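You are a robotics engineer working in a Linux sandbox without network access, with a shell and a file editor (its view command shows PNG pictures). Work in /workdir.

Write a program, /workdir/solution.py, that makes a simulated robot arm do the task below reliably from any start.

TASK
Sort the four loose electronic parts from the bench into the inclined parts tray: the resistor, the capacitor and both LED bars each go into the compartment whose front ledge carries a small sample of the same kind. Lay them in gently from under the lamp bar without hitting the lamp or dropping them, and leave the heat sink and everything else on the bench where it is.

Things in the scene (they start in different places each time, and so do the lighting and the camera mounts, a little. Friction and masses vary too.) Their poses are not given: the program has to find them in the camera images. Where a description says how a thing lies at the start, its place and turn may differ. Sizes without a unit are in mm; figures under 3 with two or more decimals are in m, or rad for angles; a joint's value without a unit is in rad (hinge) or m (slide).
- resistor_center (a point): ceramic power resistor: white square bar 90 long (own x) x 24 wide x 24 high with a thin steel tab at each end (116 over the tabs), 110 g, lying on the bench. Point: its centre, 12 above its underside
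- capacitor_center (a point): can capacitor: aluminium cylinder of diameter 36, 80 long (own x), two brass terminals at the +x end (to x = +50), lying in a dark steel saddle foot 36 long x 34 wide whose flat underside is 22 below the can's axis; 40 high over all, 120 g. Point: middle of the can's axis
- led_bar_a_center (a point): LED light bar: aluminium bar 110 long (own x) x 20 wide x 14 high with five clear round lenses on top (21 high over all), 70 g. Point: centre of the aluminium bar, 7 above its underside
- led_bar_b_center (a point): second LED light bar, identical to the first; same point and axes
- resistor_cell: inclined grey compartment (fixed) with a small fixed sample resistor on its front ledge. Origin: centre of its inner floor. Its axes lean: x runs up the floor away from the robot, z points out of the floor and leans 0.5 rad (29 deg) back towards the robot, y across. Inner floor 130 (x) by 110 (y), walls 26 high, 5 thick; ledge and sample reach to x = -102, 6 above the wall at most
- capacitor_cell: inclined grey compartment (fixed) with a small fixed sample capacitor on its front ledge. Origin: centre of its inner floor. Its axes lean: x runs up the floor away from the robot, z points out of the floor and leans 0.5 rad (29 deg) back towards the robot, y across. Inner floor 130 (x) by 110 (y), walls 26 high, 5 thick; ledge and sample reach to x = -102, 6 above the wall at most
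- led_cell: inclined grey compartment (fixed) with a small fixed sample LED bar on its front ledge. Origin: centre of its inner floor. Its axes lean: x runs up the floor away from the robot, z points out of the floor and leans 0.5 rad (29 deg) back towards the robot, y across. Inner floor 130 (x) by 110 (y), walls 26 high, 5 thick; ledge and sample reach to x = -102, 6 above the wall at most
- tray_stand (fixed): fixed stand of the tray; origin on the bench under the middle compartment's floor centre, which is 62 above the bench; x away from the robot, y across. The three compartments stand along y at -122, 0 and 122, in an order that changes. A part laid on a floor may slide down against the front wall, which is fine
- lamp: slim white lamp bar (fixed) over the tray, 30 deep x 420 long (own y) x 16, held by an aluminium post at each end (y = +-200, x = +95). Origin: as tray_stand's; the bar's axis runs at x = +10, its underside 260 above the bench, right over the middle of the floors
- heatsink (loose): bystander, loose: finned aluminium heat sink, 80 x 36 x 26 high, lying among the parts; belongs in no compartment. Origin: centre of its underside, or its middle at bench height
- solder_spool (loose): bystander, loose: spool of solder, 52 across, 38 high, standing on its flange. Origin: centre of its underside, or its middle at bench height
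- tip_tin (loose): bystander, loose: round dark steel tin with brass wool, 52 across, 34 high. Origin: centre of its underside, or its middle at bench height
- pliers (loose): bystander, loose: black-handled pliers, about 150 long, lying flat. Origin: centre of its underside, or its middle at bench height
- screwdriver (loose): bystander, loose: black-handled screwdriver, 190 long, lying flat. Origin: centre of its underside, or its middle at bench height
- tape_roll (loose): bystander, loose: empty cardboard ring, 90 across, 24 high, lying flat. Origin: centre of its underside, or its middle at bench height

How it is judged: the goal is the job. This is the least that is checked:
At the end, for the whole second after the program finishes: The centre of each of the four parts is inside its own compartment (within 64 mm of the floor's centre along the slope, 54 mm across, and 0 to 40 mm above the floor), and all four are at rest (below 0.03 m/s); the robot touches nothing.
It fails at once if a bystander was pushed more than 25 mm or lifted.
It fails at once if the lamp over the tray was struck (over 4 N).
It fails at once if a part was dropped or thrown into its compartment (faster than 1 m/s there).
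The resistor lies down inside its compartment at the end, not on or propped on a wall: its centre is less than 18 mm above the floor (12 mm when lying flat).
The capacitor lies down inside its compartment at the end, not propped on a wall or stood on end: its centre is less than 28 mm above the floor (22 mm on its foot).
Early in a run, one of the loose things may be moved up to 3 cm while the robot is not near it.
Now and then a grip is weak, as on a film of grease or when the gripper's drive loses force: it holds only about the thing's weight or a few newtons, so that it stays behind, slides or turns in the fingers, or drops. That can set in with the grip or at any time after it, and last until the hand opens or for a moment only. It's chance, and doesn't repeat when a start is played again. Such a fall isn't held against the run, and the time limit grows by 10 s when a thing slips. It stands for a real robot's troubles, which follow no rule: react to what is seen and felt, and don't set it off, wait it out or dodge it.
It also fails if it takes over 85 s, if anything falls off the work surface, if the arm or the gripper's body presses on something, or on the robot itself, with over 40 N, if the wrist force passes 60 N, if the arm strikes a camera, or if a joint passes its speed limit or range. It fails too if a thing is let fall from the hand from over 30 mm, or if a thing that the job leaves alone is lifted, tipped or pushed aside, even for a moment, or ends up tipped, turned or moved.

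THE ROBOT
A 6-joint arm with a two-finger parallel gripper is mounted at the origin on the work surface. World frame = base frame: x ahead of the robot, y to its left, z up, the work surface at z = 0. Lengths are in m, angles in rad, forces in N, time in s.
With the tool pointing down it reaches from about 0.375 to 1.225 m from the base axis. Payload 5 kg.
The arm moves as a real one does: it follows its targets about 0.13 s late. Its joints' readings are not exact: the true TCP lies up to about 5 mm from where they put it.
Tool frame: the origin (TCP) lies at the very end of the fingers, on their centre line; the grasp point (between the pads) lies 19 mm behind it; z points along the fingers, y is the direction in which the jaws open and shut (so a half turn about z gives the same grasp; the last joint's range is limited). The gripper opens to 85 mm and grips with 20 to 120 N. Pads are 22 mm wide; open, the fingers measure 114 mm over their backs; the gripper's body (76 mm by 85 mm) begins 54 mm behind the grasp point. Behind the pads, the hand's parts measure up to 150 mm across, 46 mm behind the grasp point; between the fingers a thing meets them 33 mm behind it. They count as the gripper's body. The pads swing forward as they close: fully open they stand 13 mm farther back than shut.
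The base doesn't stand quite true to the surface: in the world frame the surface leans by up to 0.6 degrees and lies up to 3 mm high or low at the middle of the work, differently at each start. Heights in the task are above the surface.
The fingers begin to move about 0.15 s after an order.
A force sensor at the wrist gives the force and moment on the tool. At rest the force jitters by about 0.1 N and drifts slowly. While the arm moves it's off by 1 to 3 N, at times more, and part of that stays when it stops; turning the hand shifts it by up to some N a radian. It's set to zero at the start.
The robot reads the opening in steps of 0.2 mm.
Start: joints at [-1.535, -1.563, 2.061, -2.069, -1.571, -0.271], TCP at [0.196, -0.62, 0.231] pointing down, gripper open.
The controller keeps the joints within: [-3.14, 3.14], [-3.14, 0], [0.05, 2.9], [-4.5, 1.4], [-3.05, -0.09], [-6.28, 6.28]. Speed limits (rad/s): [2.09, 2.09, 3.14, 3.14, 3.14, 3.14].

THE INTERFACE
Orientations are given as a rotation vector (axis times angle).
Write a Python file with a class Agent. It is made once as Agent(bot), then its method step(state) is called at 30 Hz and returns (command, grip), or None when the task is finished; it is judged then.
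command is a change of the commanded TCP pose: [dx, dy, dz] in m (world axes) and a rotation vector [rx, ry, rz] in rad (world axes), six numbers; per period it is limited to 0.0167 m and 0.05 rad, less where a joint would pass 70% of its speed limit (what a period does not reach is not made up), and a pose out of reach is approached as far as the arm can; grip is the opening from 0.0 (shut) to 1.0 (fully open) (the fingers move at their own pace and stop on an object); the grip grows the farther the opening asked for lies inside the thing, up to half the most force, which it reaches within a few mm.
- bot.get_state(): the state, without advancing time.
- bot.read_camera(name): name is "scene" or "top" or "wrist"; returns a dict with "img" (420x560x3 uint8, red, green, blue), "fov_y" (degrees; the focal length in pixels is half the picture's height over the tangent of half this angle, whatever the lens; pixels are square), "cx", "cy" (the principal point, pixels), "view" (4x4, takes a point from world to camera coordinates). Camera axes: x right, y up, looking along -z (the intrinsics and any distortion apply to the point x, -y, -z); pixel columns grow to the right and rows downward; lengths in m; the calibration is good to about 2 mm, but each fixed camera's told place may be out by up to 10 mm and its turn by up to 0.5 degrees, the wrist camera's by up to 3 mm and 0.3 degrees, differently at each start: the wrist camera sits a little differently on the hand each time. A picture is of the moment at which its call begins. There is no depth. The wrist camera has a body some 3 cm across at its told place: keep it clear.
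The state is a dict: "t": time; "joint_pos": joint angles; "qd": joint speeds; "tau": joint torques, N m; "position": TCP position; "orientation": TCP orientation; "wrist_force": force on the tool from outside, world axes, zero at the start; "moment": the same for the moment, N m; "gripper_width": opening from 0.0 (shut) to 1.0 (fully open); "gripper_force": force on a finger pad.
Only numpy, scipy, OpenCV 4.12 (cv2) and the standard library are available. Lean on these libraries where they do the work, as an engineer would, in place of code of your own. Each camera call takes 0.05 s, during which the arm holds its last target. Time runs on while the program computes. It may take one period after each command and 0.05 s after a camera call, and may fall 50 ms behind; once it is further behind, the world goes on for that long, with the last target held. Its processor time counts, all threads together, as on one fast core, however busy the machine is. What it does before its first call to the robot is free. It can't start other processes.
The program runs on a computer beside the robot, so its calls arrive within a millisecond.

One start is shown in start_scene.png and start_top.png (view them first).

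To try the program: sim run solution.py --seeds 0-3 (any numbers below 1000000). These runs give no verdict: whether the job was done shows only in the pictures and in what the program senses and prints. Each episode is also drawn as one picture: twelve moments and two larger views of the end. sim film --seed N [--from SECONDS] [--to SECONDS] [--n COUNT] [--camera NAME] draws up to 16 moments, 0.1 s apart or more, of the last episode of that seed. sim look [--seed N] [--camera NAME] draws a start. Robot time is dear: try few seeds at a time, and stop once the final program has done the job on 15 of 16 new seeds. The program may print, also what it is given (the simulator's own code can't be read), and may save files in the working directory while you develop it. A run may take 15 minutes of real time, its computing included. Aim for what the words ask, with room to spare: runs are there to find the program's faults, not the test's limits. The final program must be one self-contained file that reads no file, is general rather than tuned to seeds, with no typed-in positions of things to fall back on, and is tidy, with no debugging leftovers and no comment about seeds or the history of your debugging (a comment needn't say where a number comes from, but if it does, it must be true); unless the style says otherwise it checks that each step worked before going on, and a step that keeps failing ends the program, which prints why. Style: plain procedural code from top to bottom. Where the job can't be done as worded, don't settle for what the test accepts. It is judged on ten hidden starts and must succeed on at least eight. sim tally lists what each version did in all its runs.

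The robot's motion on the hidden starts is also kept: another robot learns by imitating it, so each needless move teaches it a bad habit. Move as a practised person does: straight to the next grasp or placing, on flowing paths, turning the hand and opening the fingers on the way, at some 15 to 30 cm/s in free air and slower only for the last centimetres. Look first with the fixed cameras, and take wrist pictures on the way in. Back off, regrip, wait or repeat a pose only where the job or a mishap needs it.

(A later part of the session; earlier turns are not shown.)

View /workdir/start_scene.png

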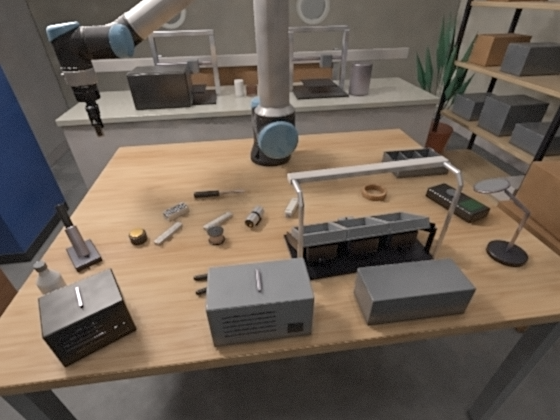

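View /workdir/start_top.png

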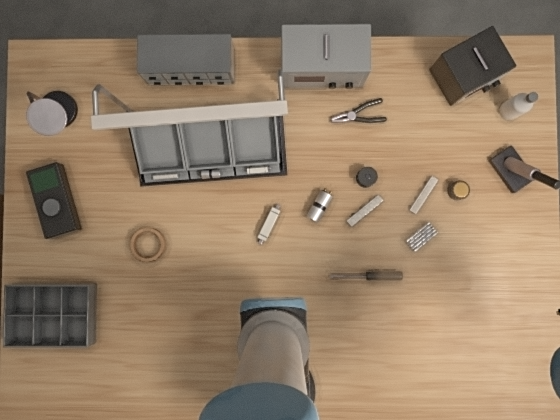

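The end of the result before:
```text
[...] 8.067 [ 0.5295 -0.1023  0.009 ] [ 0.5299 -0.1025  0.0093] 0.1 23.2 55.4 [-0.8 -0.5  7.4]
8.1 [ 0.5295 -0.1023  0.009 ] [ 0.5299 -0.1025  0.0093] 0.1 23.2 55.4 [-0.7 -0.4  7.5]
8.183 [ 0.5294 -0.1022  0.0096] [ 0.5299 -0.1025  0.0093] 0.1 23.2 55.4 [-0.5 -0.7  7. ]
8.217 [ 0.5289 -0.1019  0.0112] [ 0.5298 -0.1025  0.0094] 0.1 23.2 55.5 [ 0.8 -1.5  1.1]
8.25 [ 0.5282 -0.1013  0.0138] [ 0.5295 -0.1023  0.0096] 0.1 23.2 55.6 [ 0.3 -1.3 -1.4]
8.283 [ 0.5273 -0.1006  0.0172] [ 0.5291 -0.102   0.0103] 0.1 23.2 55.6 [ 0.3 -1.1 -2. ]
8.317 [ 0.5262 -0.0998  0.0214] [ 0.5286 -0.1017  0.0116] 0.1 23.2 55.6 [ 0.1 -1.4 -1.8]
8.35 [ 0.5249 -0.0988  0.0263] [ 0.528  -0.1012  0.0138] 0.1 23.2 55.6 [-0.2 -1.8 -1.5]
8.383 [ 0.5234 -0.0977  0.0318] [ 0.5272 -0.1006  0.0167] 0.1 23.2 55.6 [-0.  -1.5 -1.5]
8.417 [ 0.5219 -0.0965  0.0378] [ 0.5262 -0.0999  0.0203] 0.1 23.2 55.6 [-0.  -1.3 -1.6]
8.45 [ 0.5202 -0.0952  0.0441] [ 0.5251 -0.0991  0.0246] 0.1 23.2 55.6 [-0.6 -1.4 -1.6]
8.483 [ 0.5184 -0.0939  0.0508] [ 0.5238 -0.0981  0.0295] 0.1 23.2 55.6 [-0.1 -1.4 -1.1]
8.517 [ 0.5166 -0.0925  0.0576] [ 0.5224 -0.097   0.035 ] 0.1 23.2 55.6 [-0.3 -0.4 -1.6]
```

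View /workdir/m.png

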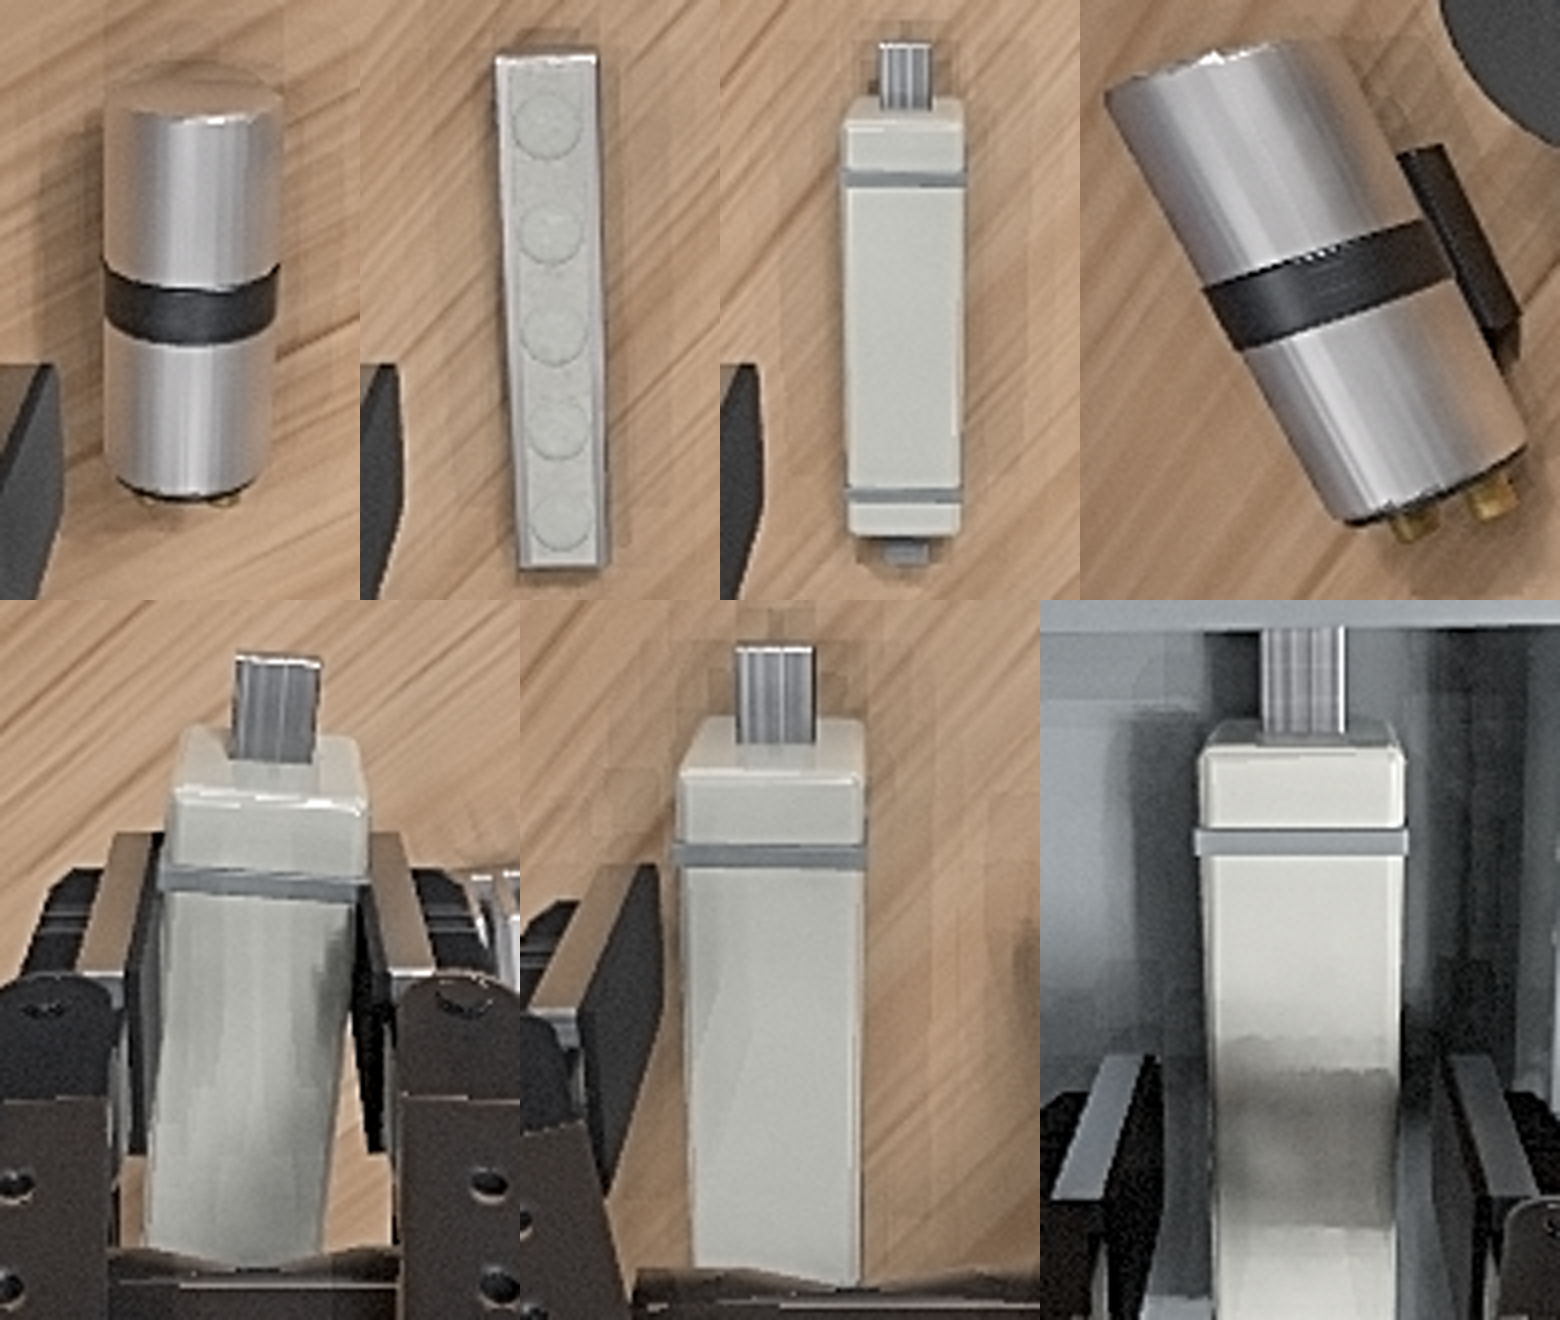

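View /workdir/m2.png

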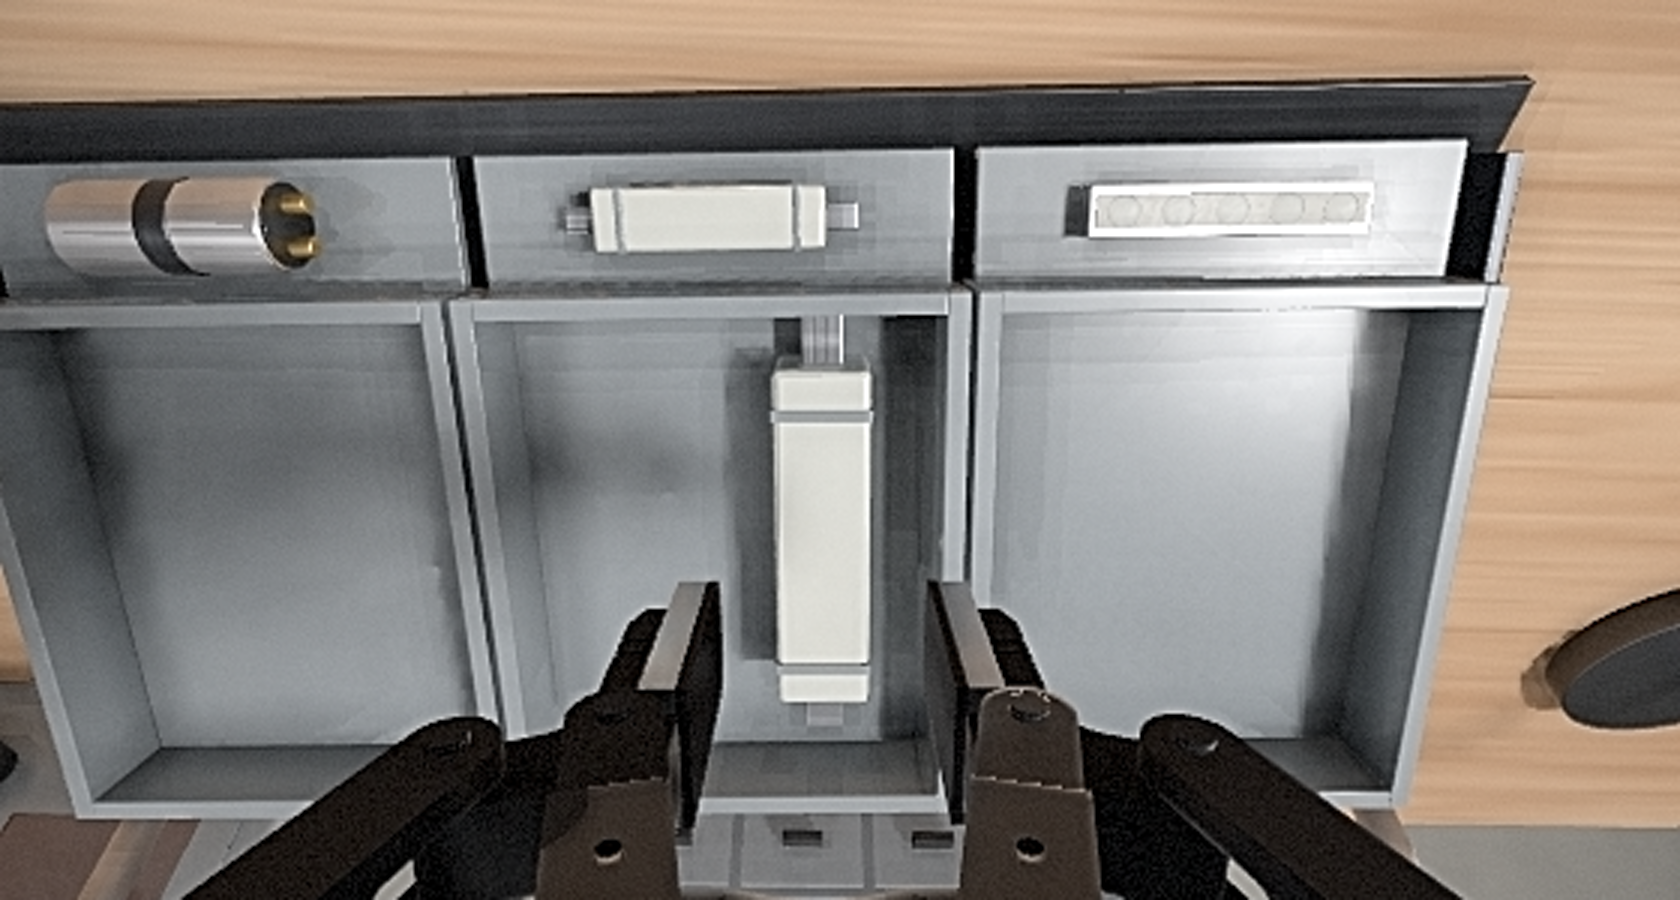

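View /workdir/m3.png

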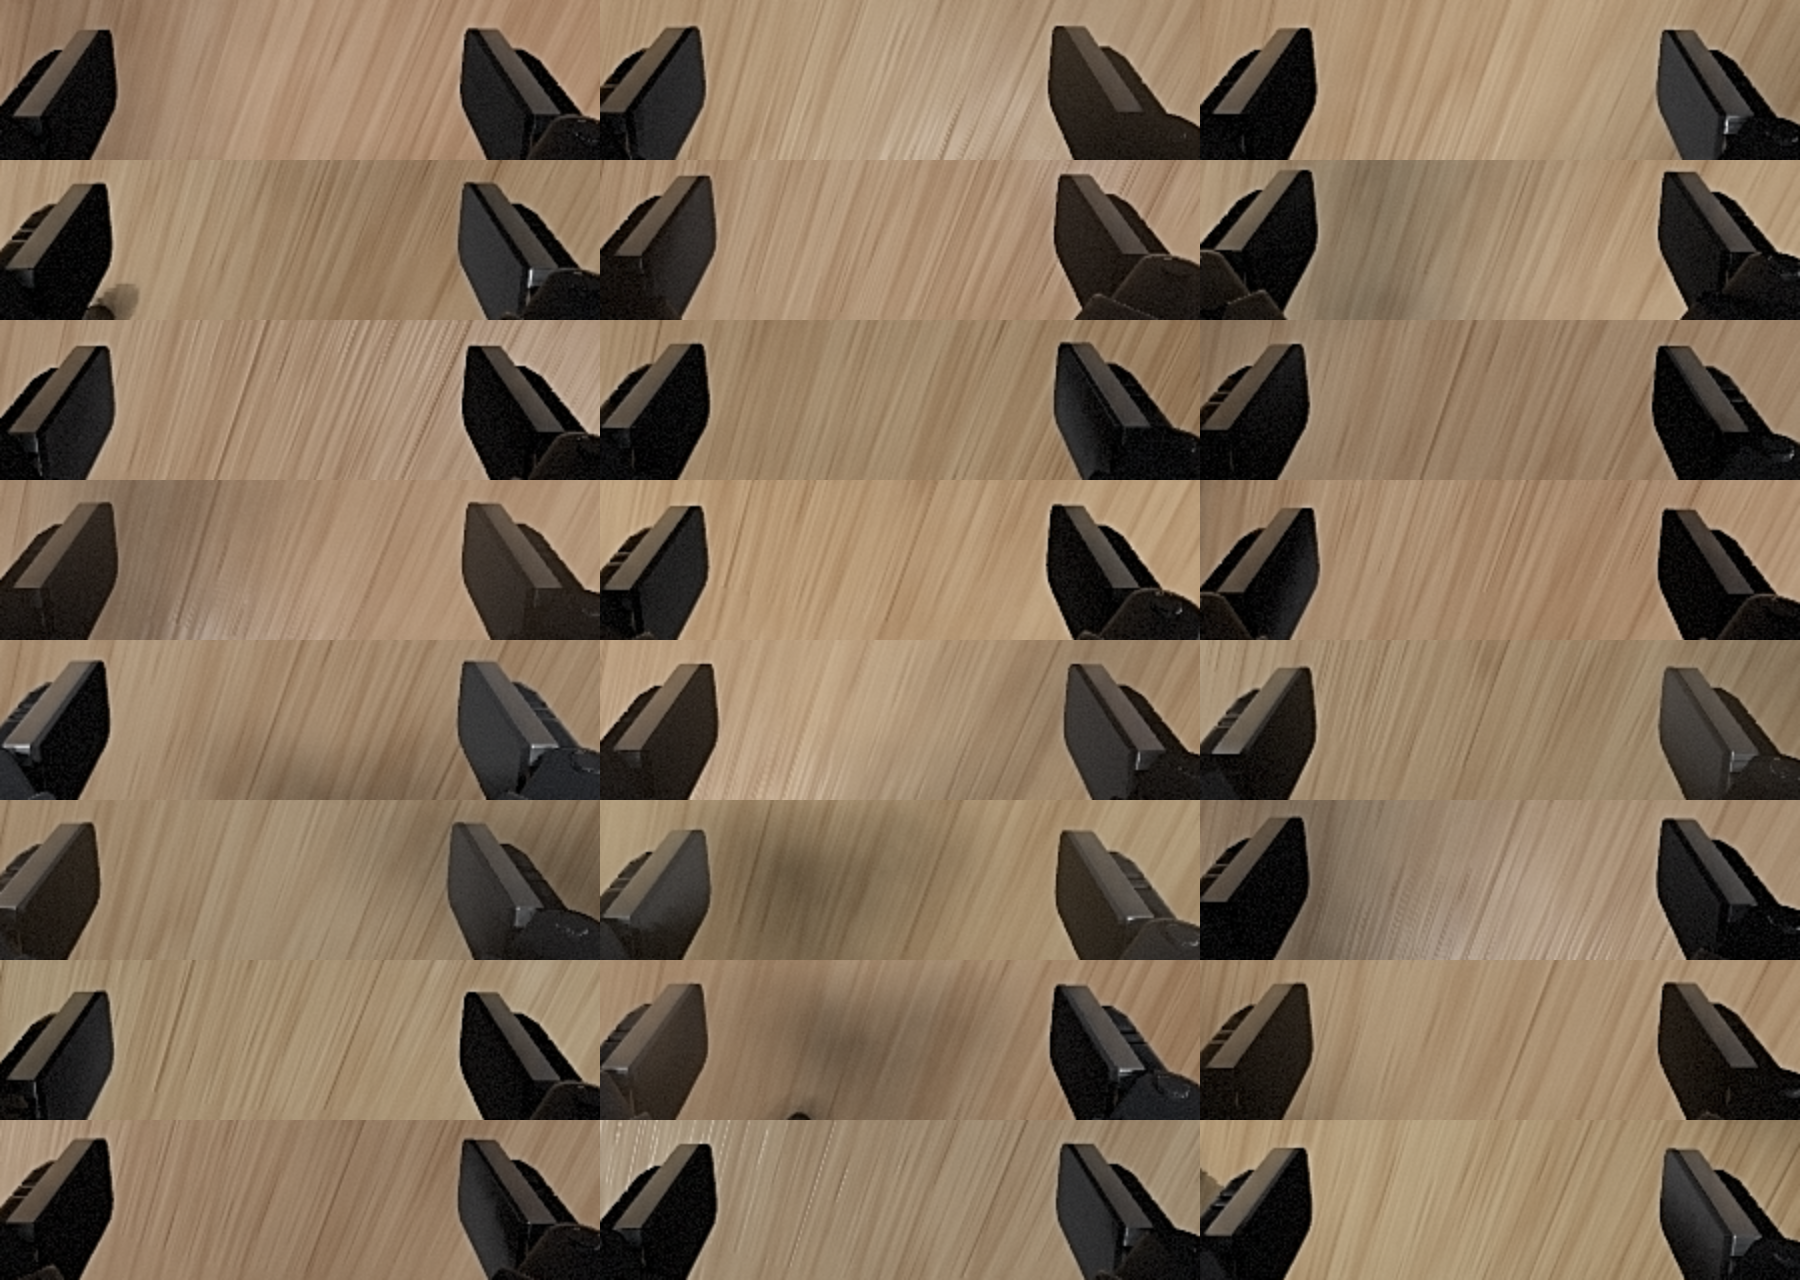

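```bash
cd /workdir; cat > dev/tips.py <<'E'
import numpy as np,pickle,glob,cv2
np.set_printoptions(precision=2,suppress=True,linewidth=150)
d=pickle.load(open(sorted(glob.glob('dev/data/start_*'))[0],'rb'))
from scipy.spatial.transform import Rotation as Ro
st=d['st'];c=d['wrist'];T=np.eye(4);T[:3,:3]=Ro.from_rotvec(st['orientation']).as_matrix();T[:3,3]=st['position']
V=c['view']@T;f=210/np.tan(np.radians(c['fov_y']/2))
def pr(p):
    q=V@np.r_[p,1];return np.array([c['cx']+f*q[0]/-q[2],c['cy']-f*q[1]/-q[2]])
for p in([.011,.0425,-.013],[-.011,.0425,-.013],[.011,-.0425,-.013],[-.011,-.0425,-.013],[.011,.05,-.013],[.011,.0425,-.05],[-.011,.0425,-.05]):print(p,pr(p))
R=[]
for i in range(40):
    g=cv2.imread(f'dev/data/wrist_{i}.png').astype(float)[...,2]
    r=[]
    for s,u0 in((1,187),(-1,361)):
        p=np.diff(g[275:288,u0-12:u0+13].mean(0))*s;k=p.argmax();u=u0-12+k+.5+(p[k+1]-p[k-1])/(p[k-1:k+2].sum())
        U=int(u)-s*6
        p=-np.diff(g[250:275,U-3:U+4].mean(1));k=p.argmax();v=250+k+.5+(p[k+1]-p[k-1])/(p[k-1:k+2].sum())
        r+=[u,v]
    R.append([(r[0]+r[2])/2,r[2]-r[0],(r[1]+r[3])/2,r[1]-r[3]])
R=np.array(R);print(R[:6],R.mean(0),R.std(0),R.min(0),R.max(0))
print(pr([0,.0425,-.013]),pr([0,-.0425,-.013]))
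E
python3 dev/tips.py
cat > dev/vis0.py <<'E'
import numpy as np,pickle,glob,cv2,time
from scipy.spatial.transform import Rotation as Ro
np.set_printoptions(precision=3,suppress=True,linewidth=150)
P,L=pickle.load(open('dev/data/probe1.pkl','rb'))
def rect(c,F,xr,yr,res):
    f=210/np.tan(np.radians(c['fov_y']/2));K=np.array([[f,0,c['cx']],[0,f,c['cy']],[0,0,1]])
    M=K@(np.diag([1,-1,-1,1])@c['view']@F)[:3]
    H=M[:,[0,1,3]]@np.array([[0,res,xr[0]],[res,0,yr[0]],[0,0,1]])
    return cv2.warpPerspective(c['img'][...,::-1],H,(int((yr[1]-yr[0])/res),int((xr[1]-xr[0])/res)),flags=cv2.INTER_CUBIC|cv2.WARP_INVERSE_MAP)
F=np.eye(4);F[:3,:3]=Ro.from_euler('ZY',[.035,-.5]).as_matrix();F[:3,3]=[.62,.212,.062];F[:3,3]+=F[:3,2]*.026
cv2.imwrite('m.png',np.vstack([rect(P[i][2],F,(-.16,.09),(-.23,.2),.0004) for i in (13,15,22)]))
E
python3 dev/vis0.py
```

View /workdir/m.png

```text
[0.011, 0.0425, -0.013] [358.36 257.9 ]
[-0.011, 0.0425, -0.013] [354.86 297.97]
[0.011, -0.0425, -0.013] [181.04 257.89]
[-0.011, -0.0425, -0.013] [185.13 297.95]
[0.011, 0.05, -0.013] [374.02 257.9 ]
[0.011, 0.0425, -0.05] [385.94 303.47]
[-0.011, 0.0425, -0.05] [379.77 353.72]
[[273.68 173.82 264.21   0.48]
 [267.76 173.14 262.87   0.43]
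 [272.82 172.16 264.12  -0.83]
 [271.94 174.32 261.14   0.27]
 [272.1  169.61 257.09   0.34]
 [273.43 171.13 255.07  -0.63]] [271.73 172.9  261.11  -0.13] [2.3  1.65 2.86 0.48] [266.36 169.61 254.69  -1.06] [276.42 175.87 265.47   0.73]
[356.58 278.38] [183.13 278.36]
```

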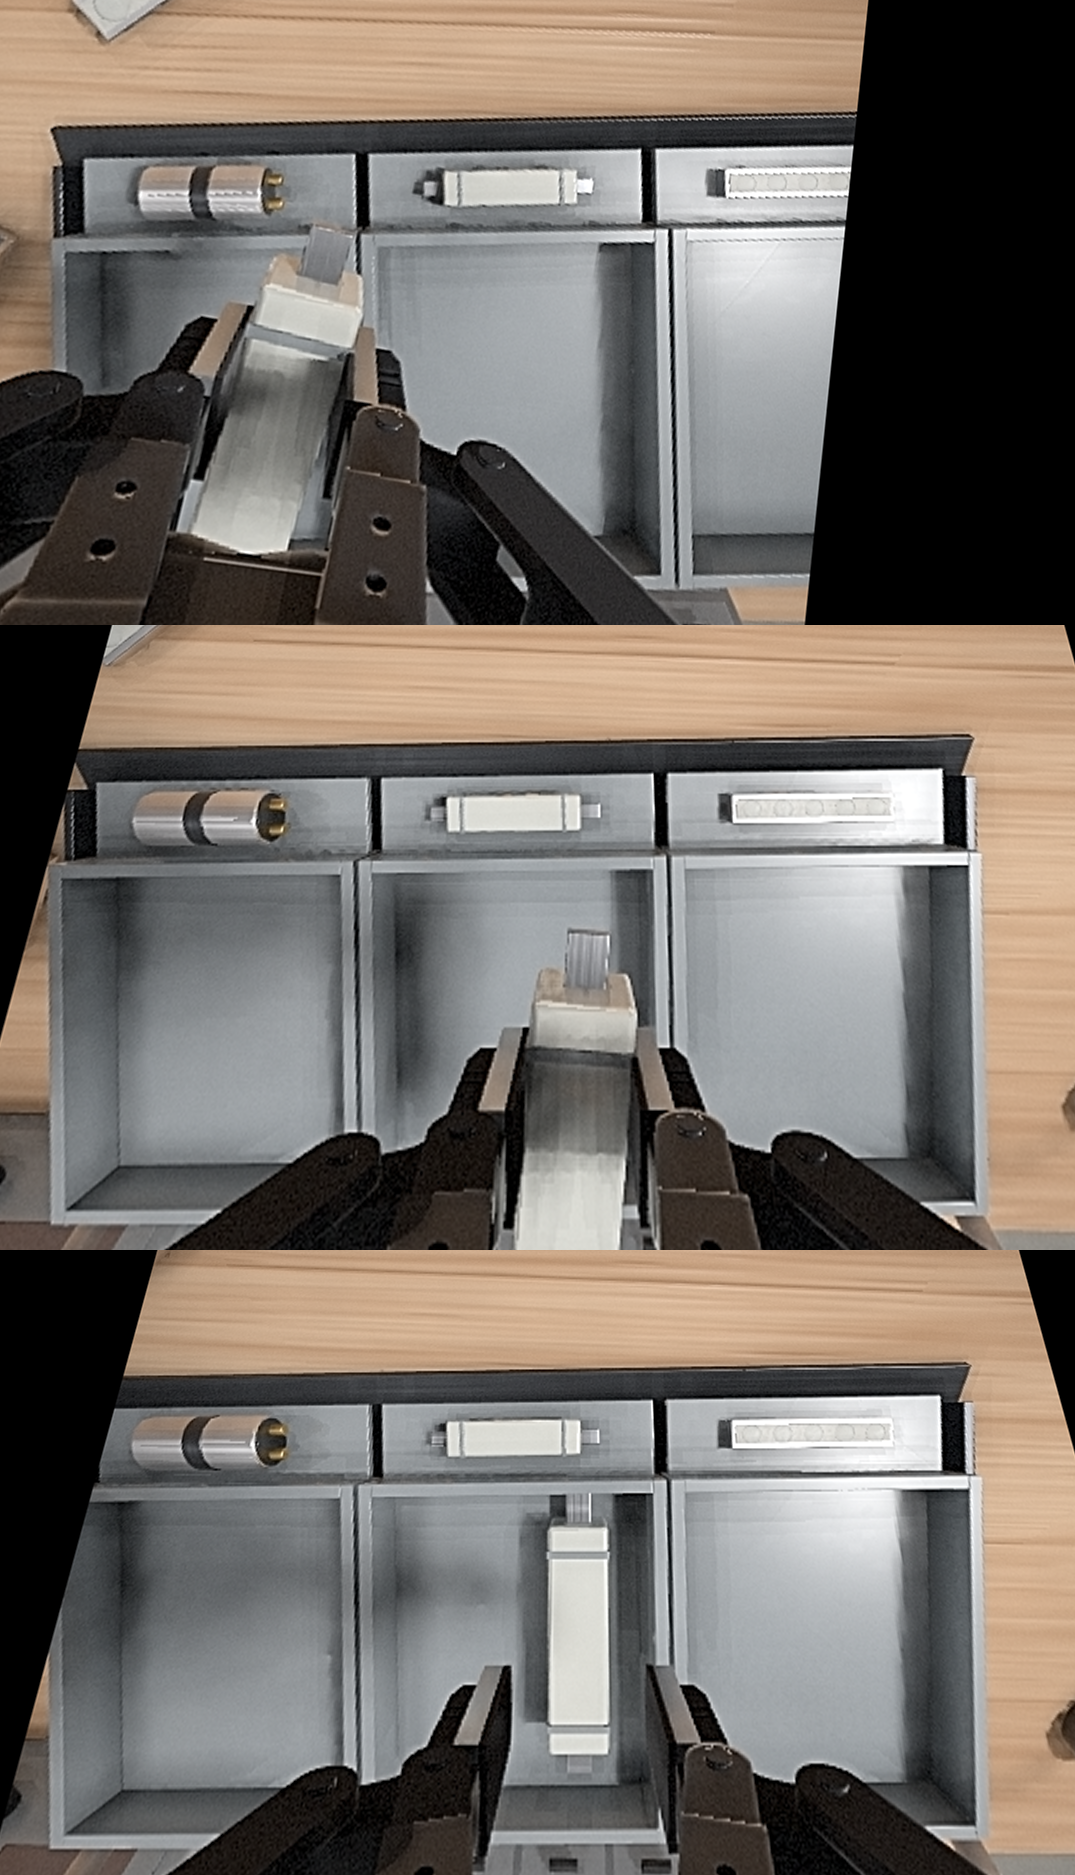

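```bash
cd /workdir; cat > dev/p1.py <<'E'
"""Sort a resistor, a capacitor and two LED bars into the inclined parts tray.

The top camera finds the parts, the tray and its samples. The wrist camera
refines each pose on the way in, by fitting the thing's known edges to the
picture. Poses are 4x4 matrices in the world frame; lengths are in metres.
"""
import itertools
from types import SimpleNamespace

import cv2
import numpy as np
from scipy.optimize import least_squares
from scipy.spatial.transform import Rotation

cv2.setNumThreads(1)

# Things. A part's frame lies at the middle of its underside, x along its length.
SIZE = {"resistor": (0.090, 0.024, 0.024), "capacitor": (0.080, 0.036, 0.040),
        "led": (0.110, 0.020, 0.014), "heatsink": (0.080, 0.036, 0.026)}
KINDS = ("resistor", "capacitor", "led")
WANTED = ("resistor", "capacitor", "led", "led")
CAN_RADIUS, CAN_AXIS = 0.018, 0.022
SLOPE, FLOOR_HEIGHT, CELL_Y = 0.5, 0.062, (-0.122, 0.0, 0.122)
CELL_HALF_X, CELL_HALF_Y, WALL_HEIGHT, WALL = 0.065, 0.055, 0.026, 0.005
LEDGE_X, LEDGE_HALF_Y, LEDGE_Z = -0.102, 0.055, 0.010
SAMPLE_X, SAMPLE_Z, SAMPLE_SCALE = -0.087, 0.022, 0.6
LAMP_X, LAMP_TOP, LAMP_SIZE = 0.010, 0.276, (0.030, 0.420, 0.016)
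PAD_TIP_X, PAD_TIP_Z, MAX_OPENING = 0.0093, -0.013, 0.085


# ---------------------------------------------------------------- geometry

def frame(xyz=(0, 0, 0), yaw=0.0, pitch=0.0, roll=0.0):
    pose = np.eye(4)
    pose[:3, :3] = Rotation.from_euler("ZYX", [yaw, pitch, roll]).as_matrix()
    pose[:3, 3] = xyz
    return pose


def nudge(pose, delta):
    """The pose moved by a shift and a rotation vector, both in its own axes."""
    step = np.eye(4)
    step[:3, :3] = cv2.Rodrigues(np.array(delta[3:], float))[0]
    step[:3, 3] = delta[:3]
    return pose @ step


def offset(pose, other):
    """The inverse of nudge: what takes pose to other."""
    step = np.linalg.inv(pose) @ other
    return np.r_[step[:3, 3], cv2.Rodrigues(step[:3, :3].copy())[0].ravel()]


def apply(pose, points):
    return np.asarray(points) @ pose[:3, :3].T + pose[:3, 3]


def heading(pose):
    return np.arctan2(pose[1, 0], pose[0, 0])


def cell_frame(tray, y):
    return tray @ frame((0, y, FLOOR_HEIGHT), pitch=-SLOPE)


# ---------------------------------------------------------------- pictures

def make_view(shot, correction=np.eye(4)):
    """A picture with its projection matrix P and the camera's place."""
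    image = shot["img"]
    f = image.shape[0] / 2 / np.tan(np.radians(shot["fov_y"]) / 2)
    K = np.array([[f, 0, shot["cx"]], [0, f, shot["cy"]], [0, 0, 1]])
    to_camera = np.diag([1, -1, -1, 1]) @ shot["view"] @ correction
    return SimpleNamespace(image=image.astype(np.float32), P=K @ to_camera[:3],
                           eye=np.linalg.inv(to_camera)[:3, 3],
                           hidden=np.zeros(image.shape[:2], np.uint8))


def project(view, points):
    h = np.asarray(points) @ view.P[:, :3].T + view.P[:, 3]
    return h[..., :2] / np.maximum(h[..., 2:], 1e-3)


def rectify(view, plane, half_x, half_y, step):
    """The picture resampled on a frame's xy plane (columns along x, rows along y),
    and which of its pixels are really seen."""
    nx, ny = round(half_x / step), round(half_y / step)
    grid = np.array([[step, 0, -nx * step], [0, step, -ny * step], [0, 0, 1]])
    H = (view.P @ plane)[:, [0, 1, 3]] @ grid
    size, flags = (2 * nx + 1, 2 * ny + 1), cv2.INTER_LINEAR | cv2.WARP_INVERSE_MAP
    image = cv2.warpPerspective(view.image, H, size, flags=flags, borderMode=cv2.BORDER_REPLICATE)
    return image, cv2.warpPerspective(view.hidden, H, size, flags=flags, borderValue=1) == 0


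def wood_colour(view):
    pixels = view.image[::6, ::6].reshape(-1, 3)
    warm = pixels[(pixels[:, 0] > 1.2 * pixels[:, 2]) & (pixels[:, 0] > 70)]
    return np.median(warm if len(warm) else pixels, axis=0)


def whiteness(image, wood):
    """0 on wood in light or shade and on black; about 1 on grey as bright as the wood."""
    ratio = wood[2] / wood[0]
    return np.clip((image[..., 2] - ratio * image[..., 0]) / max(wood[0] - wood[2], 10), -0.1, 1.0)


def template(kind, angle, step, scale=1.0, margin=0.008):
    """The bright pattern of a thing seen from above, and the area that it is judged on."""
    length, width = np.array(SIZE[kind][:2]) * scale
    extent = length / 2 + (0.013 * scale if kind == "resistor" else 0)
    c, s = np.cos(angle), np.sin(angle)
    a, b = extent + margin, width / 2 + margin
    nx, ny = int((a * abs(c) + b * abs(s)) / step), int((a * abs(s) + b * abs(c)) / step)
    v, u = np.mgrid[-ny:ny + 1, -nx:nx + 1] * step
    x, y = np.abs(c * u + s * v), np.abs(c * v - s * u)

    def within(distance, limit):
        return np.clip((limit - distance) / step + 0.5, 0, 1)

    pattern = within(x, length / 2) * within(y, width / 2)
    if kind == "resistor":
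        pattern = np.maximum(pattern, 0.6 * within(x, extent) * within(y, 0.005 * scale))
    if kind == "capacitor":
        pattern *= (1 - within(x, 0.006 * scale)) * np.clip(1.1 - (2 * y / width) ** 2, 0, 1)
    return pattern.astype(np.float32), ((x < a) & (y < b)).astype(np.float32)


def correlate(feature, pattern, area, floor=0.12):
    """Normalised correlation of a pattern over its area; faint contrast scores low."""
    n = area.sum()
    pattern = (pattern - (pattern * area).sum() / n) * area
    pattern /= np.linalg.norm(pattern)
    mean = cv2.filter2D(feature, -1, area / n)
    variance = cv2.filter2D(feature * feature, -1, area / n) - mean * mean
    return cv2.filter2D(feature, -1, pattern) / np.sqrt(n * (np.maximum(variance, 0) + floor ** 2))


def match(view, kind, support, reach, angles, step, feature):
    """Best score and pose of a part lying on the support's xy plane, within reach of its origin."""
    plane = support @ frame((0, 0, CAN_AXIS + 0.01 if kind == "capacitor" else SIZE[kind][2]))
    best = (-1.0, support)
    pattern, area = template(kind, 0.0, step)
    ny, nx = np.array(pattern.shape) // 2
    for angle in angles:
        turn = frame(yaw=angle)
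        image, _ = rectify(view, plane @ turn, reach + nx * step, reach + ny * step, step)
        scores = correlate(feature(image), pattern, area)[ny:-ny, nx:-nx]
        _, score, _, at = cv2.minMaxLoc(scores)
        if score > best[0]:
            x, y = (np.array(at) - len(scores) // 2) * step
            best = (score, support @ turn @ frame((x, y, 0)))
    return best


# ---------------------------------------------------------------- overhead survey

def find_tray(view):
    """The tray stand's pose, from the lamp bar above it."""
    wood = wood_colour(view)

    def search(centre, reach, angles, step):
        ny, nx = round(LAMP_SIZE[1] / 2 / step), round(LAMP_SIZE[0] / 2 / step)
        rim = round(0.012 / step)
        pattern = np.pad(np.ones((2 * ny + 1, 2 * nx + 1), np.float32), rim)
        best = (-1.0, centre)
        for angle in angles:
            plane = centre @ frame(yaw=angle)
            image, _ = rectify(view, plane, reach + 0.03, reach + 0.23, step)
            white = whiteness(image, wood) * np.minimum(image[..., 0] / wood[0], 1.2)
            scores = cv2.matchTemplate(white, pattern, cv2.TM_CCOEFF_NORMED)
            scores *= cv2.matchTemplate(white, pattern / pattern.sum(), cv2.TM_CCORR) > 0.3
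            _, score, _, at = cv2.minMaxLoc(scores)
            if score > best[0]:
                x, y = (np.array(at) - np.array(scores.shape[::-1]) // 2) * step
                best = (score, plane @ frame((x, y, 0)))
        return best

    _, lamp = search(frame((*view.eye[:2], LAMP_TOP)), 0.45, np.arange(-0.8, 0.81, 0.05), 0.006)
    score, lamp = search(lamp, 0.015, np.arange(-0.04, 0.041, 0.005), 0.002)
    return score, lamp @ frame((-LAMP_X, 0, -LAMP_TOP))


def sample_scores(view, tray, step):
    """How well each kind (column) matches the sample on each ledge (row); 0 where unseen."""
    scores = np.zeros((3, 3))
    for i, y in enumerate(CELL_Y):
        plane = cell_frame(tray, y) @ frame((SAMPLE_X, 0, SAMPLE_Z), yaw=np.pi / 2)
        image, seen = rectify(view, plane, 0.048, 0.022, step)
        if seen.mean() < 0.97:
            continue
        light = image[..., 0] / np.percentile(image[..., 0], 95)
        r, c = np.array(light.shape) // 2
        k = round(0.005 / step)
        for j, kind in enumerate(KINDS):
            pattern, area = template(kind, 0.0, step, SAMPLE_SCALE, 0.004)
            scores[i, j] = correlate(light.astype(np.float32), pattern, area, 0.03)[r - k:r + k + 1, c - k:c + k + 1].max()
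    return scores


def assign_cells(scores):
    """Each kind's compartment (its y), and the lead over the next best order."""
    ranked = sorted(itertools.permutations(range(3)), key=lambda rows: -scores[rows, range(3)].sum())
    lead = scores[ranked[0], range(3)].sum() - scores[ranked[1], range(3)].sum()
    return {kind: CELL_Y[row] for kind, row in zip(KINDS, ranked[0])}, lead


def find_parts(view, tray):
    """Everything on the bench that looks like a part: its pose and score for each kind."""
    wood, step = wood_colour(view), 0.004
    centre = frame((*view.eye[:2], 0.02))
    image, seen = rectify(view, centre, 0.55, 0.72, step)
    white = whiteness(image, wood).astype(np.float32)
    solid = ((white > 0.35) | (image[..., 0] < 0.4 * wood[0]) | ~seen).astype(np.uint8)
    bulky = cv2.morphologyEx(solid, cv2.MORPH_OPEN, np.ones((15, 15), np.uint8))
    density = cv2.GaussianBlur(white * (cv2.dilate(bulky, np.ones((3, 3), np.uint8)) == 0), (0, 0), 3)
    found = []
    for _ in range(24):
        _, peak, _, at = cv2.minMaxLoc(density)
        if peak < 0.15:
            break
        cv2.circle(density, at, 11, 0, -1)
        x, y = (np.array(at) - np.array(density.shape[::-1]) // 2) * step + centre[:2, 3]
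        if not 0.3 < np.hypot(x, y) < 1.0:
            continue
        fits = {}
        for kind in SIZE:
            feature = lambda im: whiteness(im, wood).astype(np.float32)
            score, pose = match(view, kind, frame((x, y, 0)), 0.036, np.arange(0, np.pi, 0.2), 0.004, feature)
            if score > 0.45:
                score, pose = match(view, kind, pose, 0.006, np.arange(-0.12, 0.121, 0.04), 0.002, feature)
            fits[kind] = (score, pose)
        found.append(fits)
    return found
E
cat > dev/t1.py <<'E'
import sys;sys.path.insert(0,'dev')
from p1 import *
import pickle,glob,time
np.set_printoptions(precision=2,suppress=True,linewidth=150)
d=pickle.load(open(sorted(glob.glob('dev/data/start_*'))[0],'rb'))['top']
for i in range(40):
    d['img']=cv2.imread(f'dev/data/top_{i}.png')[...,::-1];v=make_view(d)
    t=time.process_time();sc,tray=find_tray(v);t1=time.process_time()
    S=sample_scores(v,tray,.0015);a,lead=assign_cells(S)
    F=find_parts(v,tray);t2=time.process_time()
    print(i,'%.2f'%sc,tray[:2,3],'%.2f'%heading(tray),list(a.values()),'%.2f'%lead,'%.2f %.2f'%(t1-t,t2-t1),len(F))
    if i<6:
      for f in F:
        s=np.array([f[k][0] for k in SIZE]);k=list(SIZE)[s.argmax()]
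        print('    ',k,s,f[k][1][:2,3])
E
python3 dev/t1.py
```

```text
0 0.86 [0.62 0.21] 0.04 [0.0, -0.122, 0.122] 0.24 0.09 1.78 20
     heatsink [0.53 0.61 0.5  0.78] [0.69 0.5 ]
     heatsink [0.53 0.61 0.5  0.78] [0.69 0.5 ]
     heatsink [0.49 0.49 0.43 0.76] [0.16 0.56]
     heatsink [0.45 0.62 0.45 0.71] [0.25 0.56]
     heatsink [0.55 0.53 0.39 0.66] [ 0.73 -0.62]
     heatsink [0.43 0.36 0.42 0.44] [0.48 0.64]
     resistor [0.87 0.7  0.76 0.62] [ 0.53 -0.1 ]
     capacitor [0.71 0.87 0.54 0.69] [ 0.44 -0.31]
     led [0.76 0.65 0.86 0.53] [0.44 0.09]
     resistor [0.88 0.71 0.76 0.62] [ 0.53 -0.1 ]
     led [0.77 0.66 0.88 0.53] [ 0.57 -0.25]
     heatsink [0.49 0.42 0.42 0.53] [0.24 0.72]
     led [0.77 0.64 0.87 0.5 ] [ 0.58 -0.25]
     led [0.76 0.65 0.87 0.52] [0.44 0.09]
     heatsink [0.57 0.56 0.42 0.69] [ 0.61 -0.06]
     heatsink [0.55 0.53 0.34 0.66] [ 0.73 -0.62]
     capacitor [0.71 0.86 0.55 0.69] [ 0.44 -0.31]
     heatsink [0.57 0.39 0.42 0.58] [0.44 0.62]
     heatsink [0.5  0.43 0.45 0.51] [0.54 0.1 ]
     heatsink [0.49 0.42 0.41 0.75] [0.16 0.56]
1 0.88 [0.62 0.19] 0.33 [-0.122, 0.122, 0.0] 0.29 0.10 1.37 15
     heatsink [0.53 0.6  0.48 0.76] [0.62 0.46]
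     heatsink [0.53 0.6  0.49 0.76] [0.62 0.46]
     heatsink [0.52 0.53 0.5  0.7 ] [0.76 0.04]
     resistor [0.91 0.71 0.75 0.62] [0.43 0.15]
     heatsink [0.45 0.41 0.41 0.51] [0.5 0.3]
     led [0.5  0.52 0.65 0.54] [0.58 0.05]
     heatsink [0.48 0.45 0.35 0.51] [ 0.73 -0.61]
     resistor [0.9  0.71 0.76 0.62] [0.43 0.15]
     heatsink [0.52 0.56 0.36 0.68] [ 0.59 -0.17]
     led [0.73 0.64 0.83 0.5 ] [ 0.63 -0.31]
     led [0.73 0.64 0.83 0.49] [ 0.63 -0.31]
     resistor [0.6  0.54 0.51 0.5 ] [ 0.72 -0.18]
     capacitor [0.67 0.79 0.55 0.62] [ 0.41 -0.28]
     led [0.74 0.64 0.84 0.5 ] [ 0.38 -0.18]
     heatsink [0.45 0.4  0.43 0.5 ] [0.5 0.3]
2 0.86 [0.64 0.23] 0.03 [0.0, 0.122, -0.122] 0.18 0.09 1.57 18
     heatsink [0.44 0.58 0.45 0.72] [0.72 0.49]
     heatsink [0.53 0.63 0.53 0.79] [0.71 0.52]
     heatsink [0.59 0.55 0.41 0.69] [ 0.72 -0.6 ]
     heatsink [0.58 0.47 0.56 0.6 ] [0.45 0.61]
     heatsink [0.53 0.6  0.56 0.74] [0.73 0.07]
     heatsink [0.58 0.43 0.43 0.61] [0.45 0.61]
     capacitor [0.72 0.85 0.57 0.69] [0.43 0.24]
     heatsink [0.53 0.62 0.53 0.78] [0.71 0.52]
     resistor [0.9  0.71 0.74 0.62] [ 0.62 -0.03]
     heatsink [0.45 0.56 0.43 0.67] [0.72 0.2 ]
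     heatsink [0.46 0.48 0.4  0.63] [0.24 0.55]
     led [0.74 0.61 0.84 0.48] [ 0.53 -0.22]
     capacitor [0.73 0.85 0.57 0.68] [0.43 0.24]
     heatsink [0.44 0.58 0.36 0.66] [0.16 0.55]
     led [0.8  0.66 0.9  0.52] [ 0.36 -0.25]
     led [0.8  0.66 0.9  0.52] [ 0.36 -0.25]
     resistor [0.46 0.4  0.39 0.4 ] [0.79 0.58]
     led [0.44 0.44 0.65 0.55] [0.56 0.26]
3 0.88 [0.65 0.09] 0.18 [0.122, 0.0, -0.122] 0.06 0.09 1.68 20
     heatsink [0.55 0.58 0.5  0.7 ] [0.69 0.31]
     heatsink [0.55 0.64 0.52 0.77] [0.69 0.34]
     heatsink [0.45 0.58 0.43 0.7 ] [0.7  0.28]
     heatsink [0.45 0.58 0.44 0.69] [0.72 0.2 ]
     heatsink [0.45 0.57 0.42 0.69] [0.72 0.17]
     heatsink [0.43 0.57 0.42 0.67] [0.74 0.09]
     heatsink [0.5  0.59 0.5  0.76] [ 0.77 -0.1 ]
     heatsink [0.43 0.57 0.43 0.68] [0.75 0.03]
     heatsink [0.44 0.57 0.43 0.69] [ 0.75 -0.  ]
     heatsink [0.5  0.59 0.55 0.76] [ 0.77 -0.1 ]
     heatsink [0.43 0.57 0.41 0.67] [0.73 0.12]
     heatsink [0.43 0.37 0.37 0.48] [0.53 0.58]
     heatsink [0.53 0.49 0.39 0.71] [ 0.43 -0.13]
     heatsink [0.51 0.64 0.49 0.78] [0.69 0.34]
     heatsink [0.46 0.45 0.37 0.53] [0.26 0.51]
     capacitor [0.7  0.84 0.55 0.64] [ 0.53 -0.42]
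     led [0.8  0.66 0.88 0.54] [0.45 0.18]
     capacitor [0.7  0.84 0.55 0.64] [ 0.53 -0.42]
     led [0.81 0.64 0.87 0.53] [0.45 0.18]
     heatsink [0.44 0.45 0.38 0.52] [0.19 0.52]
4 0.77 [0.64 0.18] 0.04 [-0.122, 0.122, 0.0] 0.11 0.10 1.47 17
     heatsink [0.52 0.58 0.49 0.74] [0.72 0.45]
     heatsink [0.52 0.58 0.5  0.75] [0.72 0.45]
     heatsink [0.56 0.47 0.39 0.58] [ 0.7  -0.63]
     heatsink [0.38 0.44 0.44 0.53] [0.73 0.24]
     led [0.53 0.5  0.6  0.51] [0.57 0.04]
     heatsink [0.38 0.43 0.43 0.51] [0.73 0.16]
     resistor [0.9  0.7  0.74 0.63] [ 0.64 -0.11]
     heatsink [0.55 0.59 0.41 0.77] [ 0.41 -0.12]
     led [0.79 0.64 0.89 0.53] [ 0.59 -0.29]
     capacitor [0.67 0.82 0.56 0.64] [ 0.39 -0.31]
     led [0.46 0.55 0.66 0.56] [0.56 0.17]
     led [0.78 0.65 0.86 0.51] [0.44 0.  ]
     resistor [0.9  0.7  0.74 0.62] [ 0.64 -0.11]
     led [0.79 0.65 0.88 0.53] [ 0.59 -0.29]
     resistor [0.44 0.33 0.26 0.44] [0.49 0.59]
     heatsink [0.45 0.5  0.57 0.58] [0.56 0.31]
     heatsink [0.41 0.36 0.35 0.42] [0.27 0.54]
5 0.89 [0.62 0.26] 0.12 [0.0, -0.122, 0.122] 0.30 0.09 1.61 18
     heatsink [0.45 0.56 0.4  0.68] [0.67 0.5 ]
     heatsink [0.5  0.52 0.52 0.75] [0.25 0.55]
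     heatsink [0.53 0.62 0.52 0.79] [0.66 0.56]
     heatsink [0.44 0.6  0.48 0.74] [0.17 0.55]
     heatsink [0.56 0.55 0.39 0.69] [ 0.74 -0.61]
     resistor [0.91 0.72 0.76 0.65] [0.4  0.17]
     heatsink [0.43 0.39 0.4  0.44] [0.48 0.63]
     heatsink [0.44 0.51 0.44 0.74] [0.17 0.55]
     heatsink [0.59 0.44 0.51 0.63] [0.44 0.61]
     capacitor [0.69 0.86 0.53 0.64] [ 0.55 -0.19]
     led [0.77 0.64 0.9  0.5 ] [ 0.68 -0.16]
     led [0.75 0.65 0.86 0.51] [ 0.54 -0.33]
     led [0.75 0.65 0.86 0.51] [ 0.54 -0.33]
     heatsink [0.56 0.55 0.35 0.69] [ 0.74 -0.61]
     heatsink [0.52 0.54 0.53 0.73] [0.72 0.11]
     heatsink [0.58 0.57 0.38 0.71] [ 0.4  -0.13]
     heatsink [0.53 0.62 0.44 0.8 ] [0.67 0.56]
     capacitor [0.69 0.86 0.53 0.64] [ 0.55 -0.19]
6 0.76 [0.59 0.23] 0.13 [0.0, 0.122, -0.122] 0.09 0.10 1.87 21
7 0.88 [0.65 0.15] 0.07 [0.122, 0.0, -0.122] 0.25 0.08 1.74 20
8 0.87 [0.57 0.18] 0.24 [0.0, 0.122, -0.122] 0.09 0.10 1.24 14
9 0.88 [0.61 0.23] 0.29 [-0.122, 0.0, 0.122] 0.32 0.09 1.52 18
10 0.85 [0.63 0.18] 0.05 [0.0, 0.122, -0.122] 0.06 0.09 1.75 20
11 0.83 [0.53 0.27] 0.05 [0.122, -0.122, 0.0] 0.16 0.09 1.45 16
12 0.87 [0.64 0.14] 0.07 [-0.122, 0.122, 0.0] 0.25 0.09 1.36 15
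13 0.85 [0.62 0.21] 0.12 [0.122, 0.0, -0.122] 0.04 0.09 1.74 20
14 0.87 [0.6  0.11] 0.27 [0.0, 0.122, -0.122] 0.03 0.09 1.80 21
15 0.86 [0.66 0.15] 0.03 [0.0, -0.122, 0.122] 0.33 0.09 1.85 20
16 0.87 [0.6  0.11] 0.16 [-0.122, 0.122, 0.0] 0.30 0.10 1.91 20
17 0.88 [0.61 0.16] 0.12 [0.122, -0.122, 0.0] 0.04 0.08 1.60 18
18 0.78 [0.63 0.2 ] 0.03 [0.122, -0.122, 0.0] 0.05 0.10 1.57 17
19 0.87 [0.58 0.14] 0.05 [-0.122, 0.122, 0.0] 0.18 0.09 1.58 17
20 0.85 [0.57 0.24] 0.19 [0.0, 0.122, -0.122] 0.00 0.11 1.47 16
21 0.86 [0.51 0.32] 0.08 [0.0, 0.122, -0.122] 0.06 0.09 1.84 21
22 0.89 [0.56 0.24] 0.24 [0.0, -0.122, 0.122] 0.24 0.11 1.87 21
23 0.86 [0.67 0.17] 0.04 [0.122, -0.122, 0.0] 0.07 0.09 1.88 21
24 0.87 [0.64 0.2 ] 0.16 [-0.122, 0.0, 0.122] 0.26 0.10 1.80 21
25 0.80 [0.58 0.26] 0.17 [0.0, 0.122, -0.122] 0.20 0.09 1.33 16
26 0.78 [0.56 0.3 ] 0.22 [0.122, -0.122, 0.0] 0.00 0.09 1.72 21
27 0.89 [0.64 0.14] 0.10 [-0.122, 0.122, 0.0] 0.24 0.08 1.74 20
28 0.84 [0.56 0.22] 0.03 [0.122, 0.0, -0.122] 0.20 0.09 1.68 19
29 0.87 [0.63 0.18] 0.13 [0.122, -0.122, 0.0] 0.21 0.08 1.67 20
30 0.87 [0.61 0.2 ] 0.24 [-0.122, 0.0, 0.122] 0.29 0.09 1.50 17
31 0.87 [0.56 0.27] 0.15 [0.122, 0.0, -0.122] 0.18 0.08 1.40 17
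32 0.90 [0.53 0.25] 0.15 [0.0, 0.122, -0.122] 0.09 0.09 1.71 20
33 0.84 [0.54 0.27] 0.09 [0.122, 0.0, -0.122] 0.07 0.09 1.65 18
34 0.85 [0.54 0.32] 0.20 [0.0, -0.122, 0.122] 0.21 0.10 1.61 17
35 0.82 [0.57 0.32] 0.34 [-0.122, 0.0, 0.122] 0.15 0.09 1.65 20
36 0.88 [0.6  0.19] 0.13 [0.122, -0.122, 0.0] 0.19 0.10 1.78 20
37 0.87 [0.54 0.21] 0.25 [0.0, -0.122, 0.122] 0.30 0.09 2.00 21
38 0.88 [0.68 0.19] 0.20 [-0.122, 0.122, 0.0] 0.32 0.10 1.81 20
39 0.85 [0.65 0.21] 0.13 [0.0, 0.122, -0.122] 0.06 0.09 1.88 21
```

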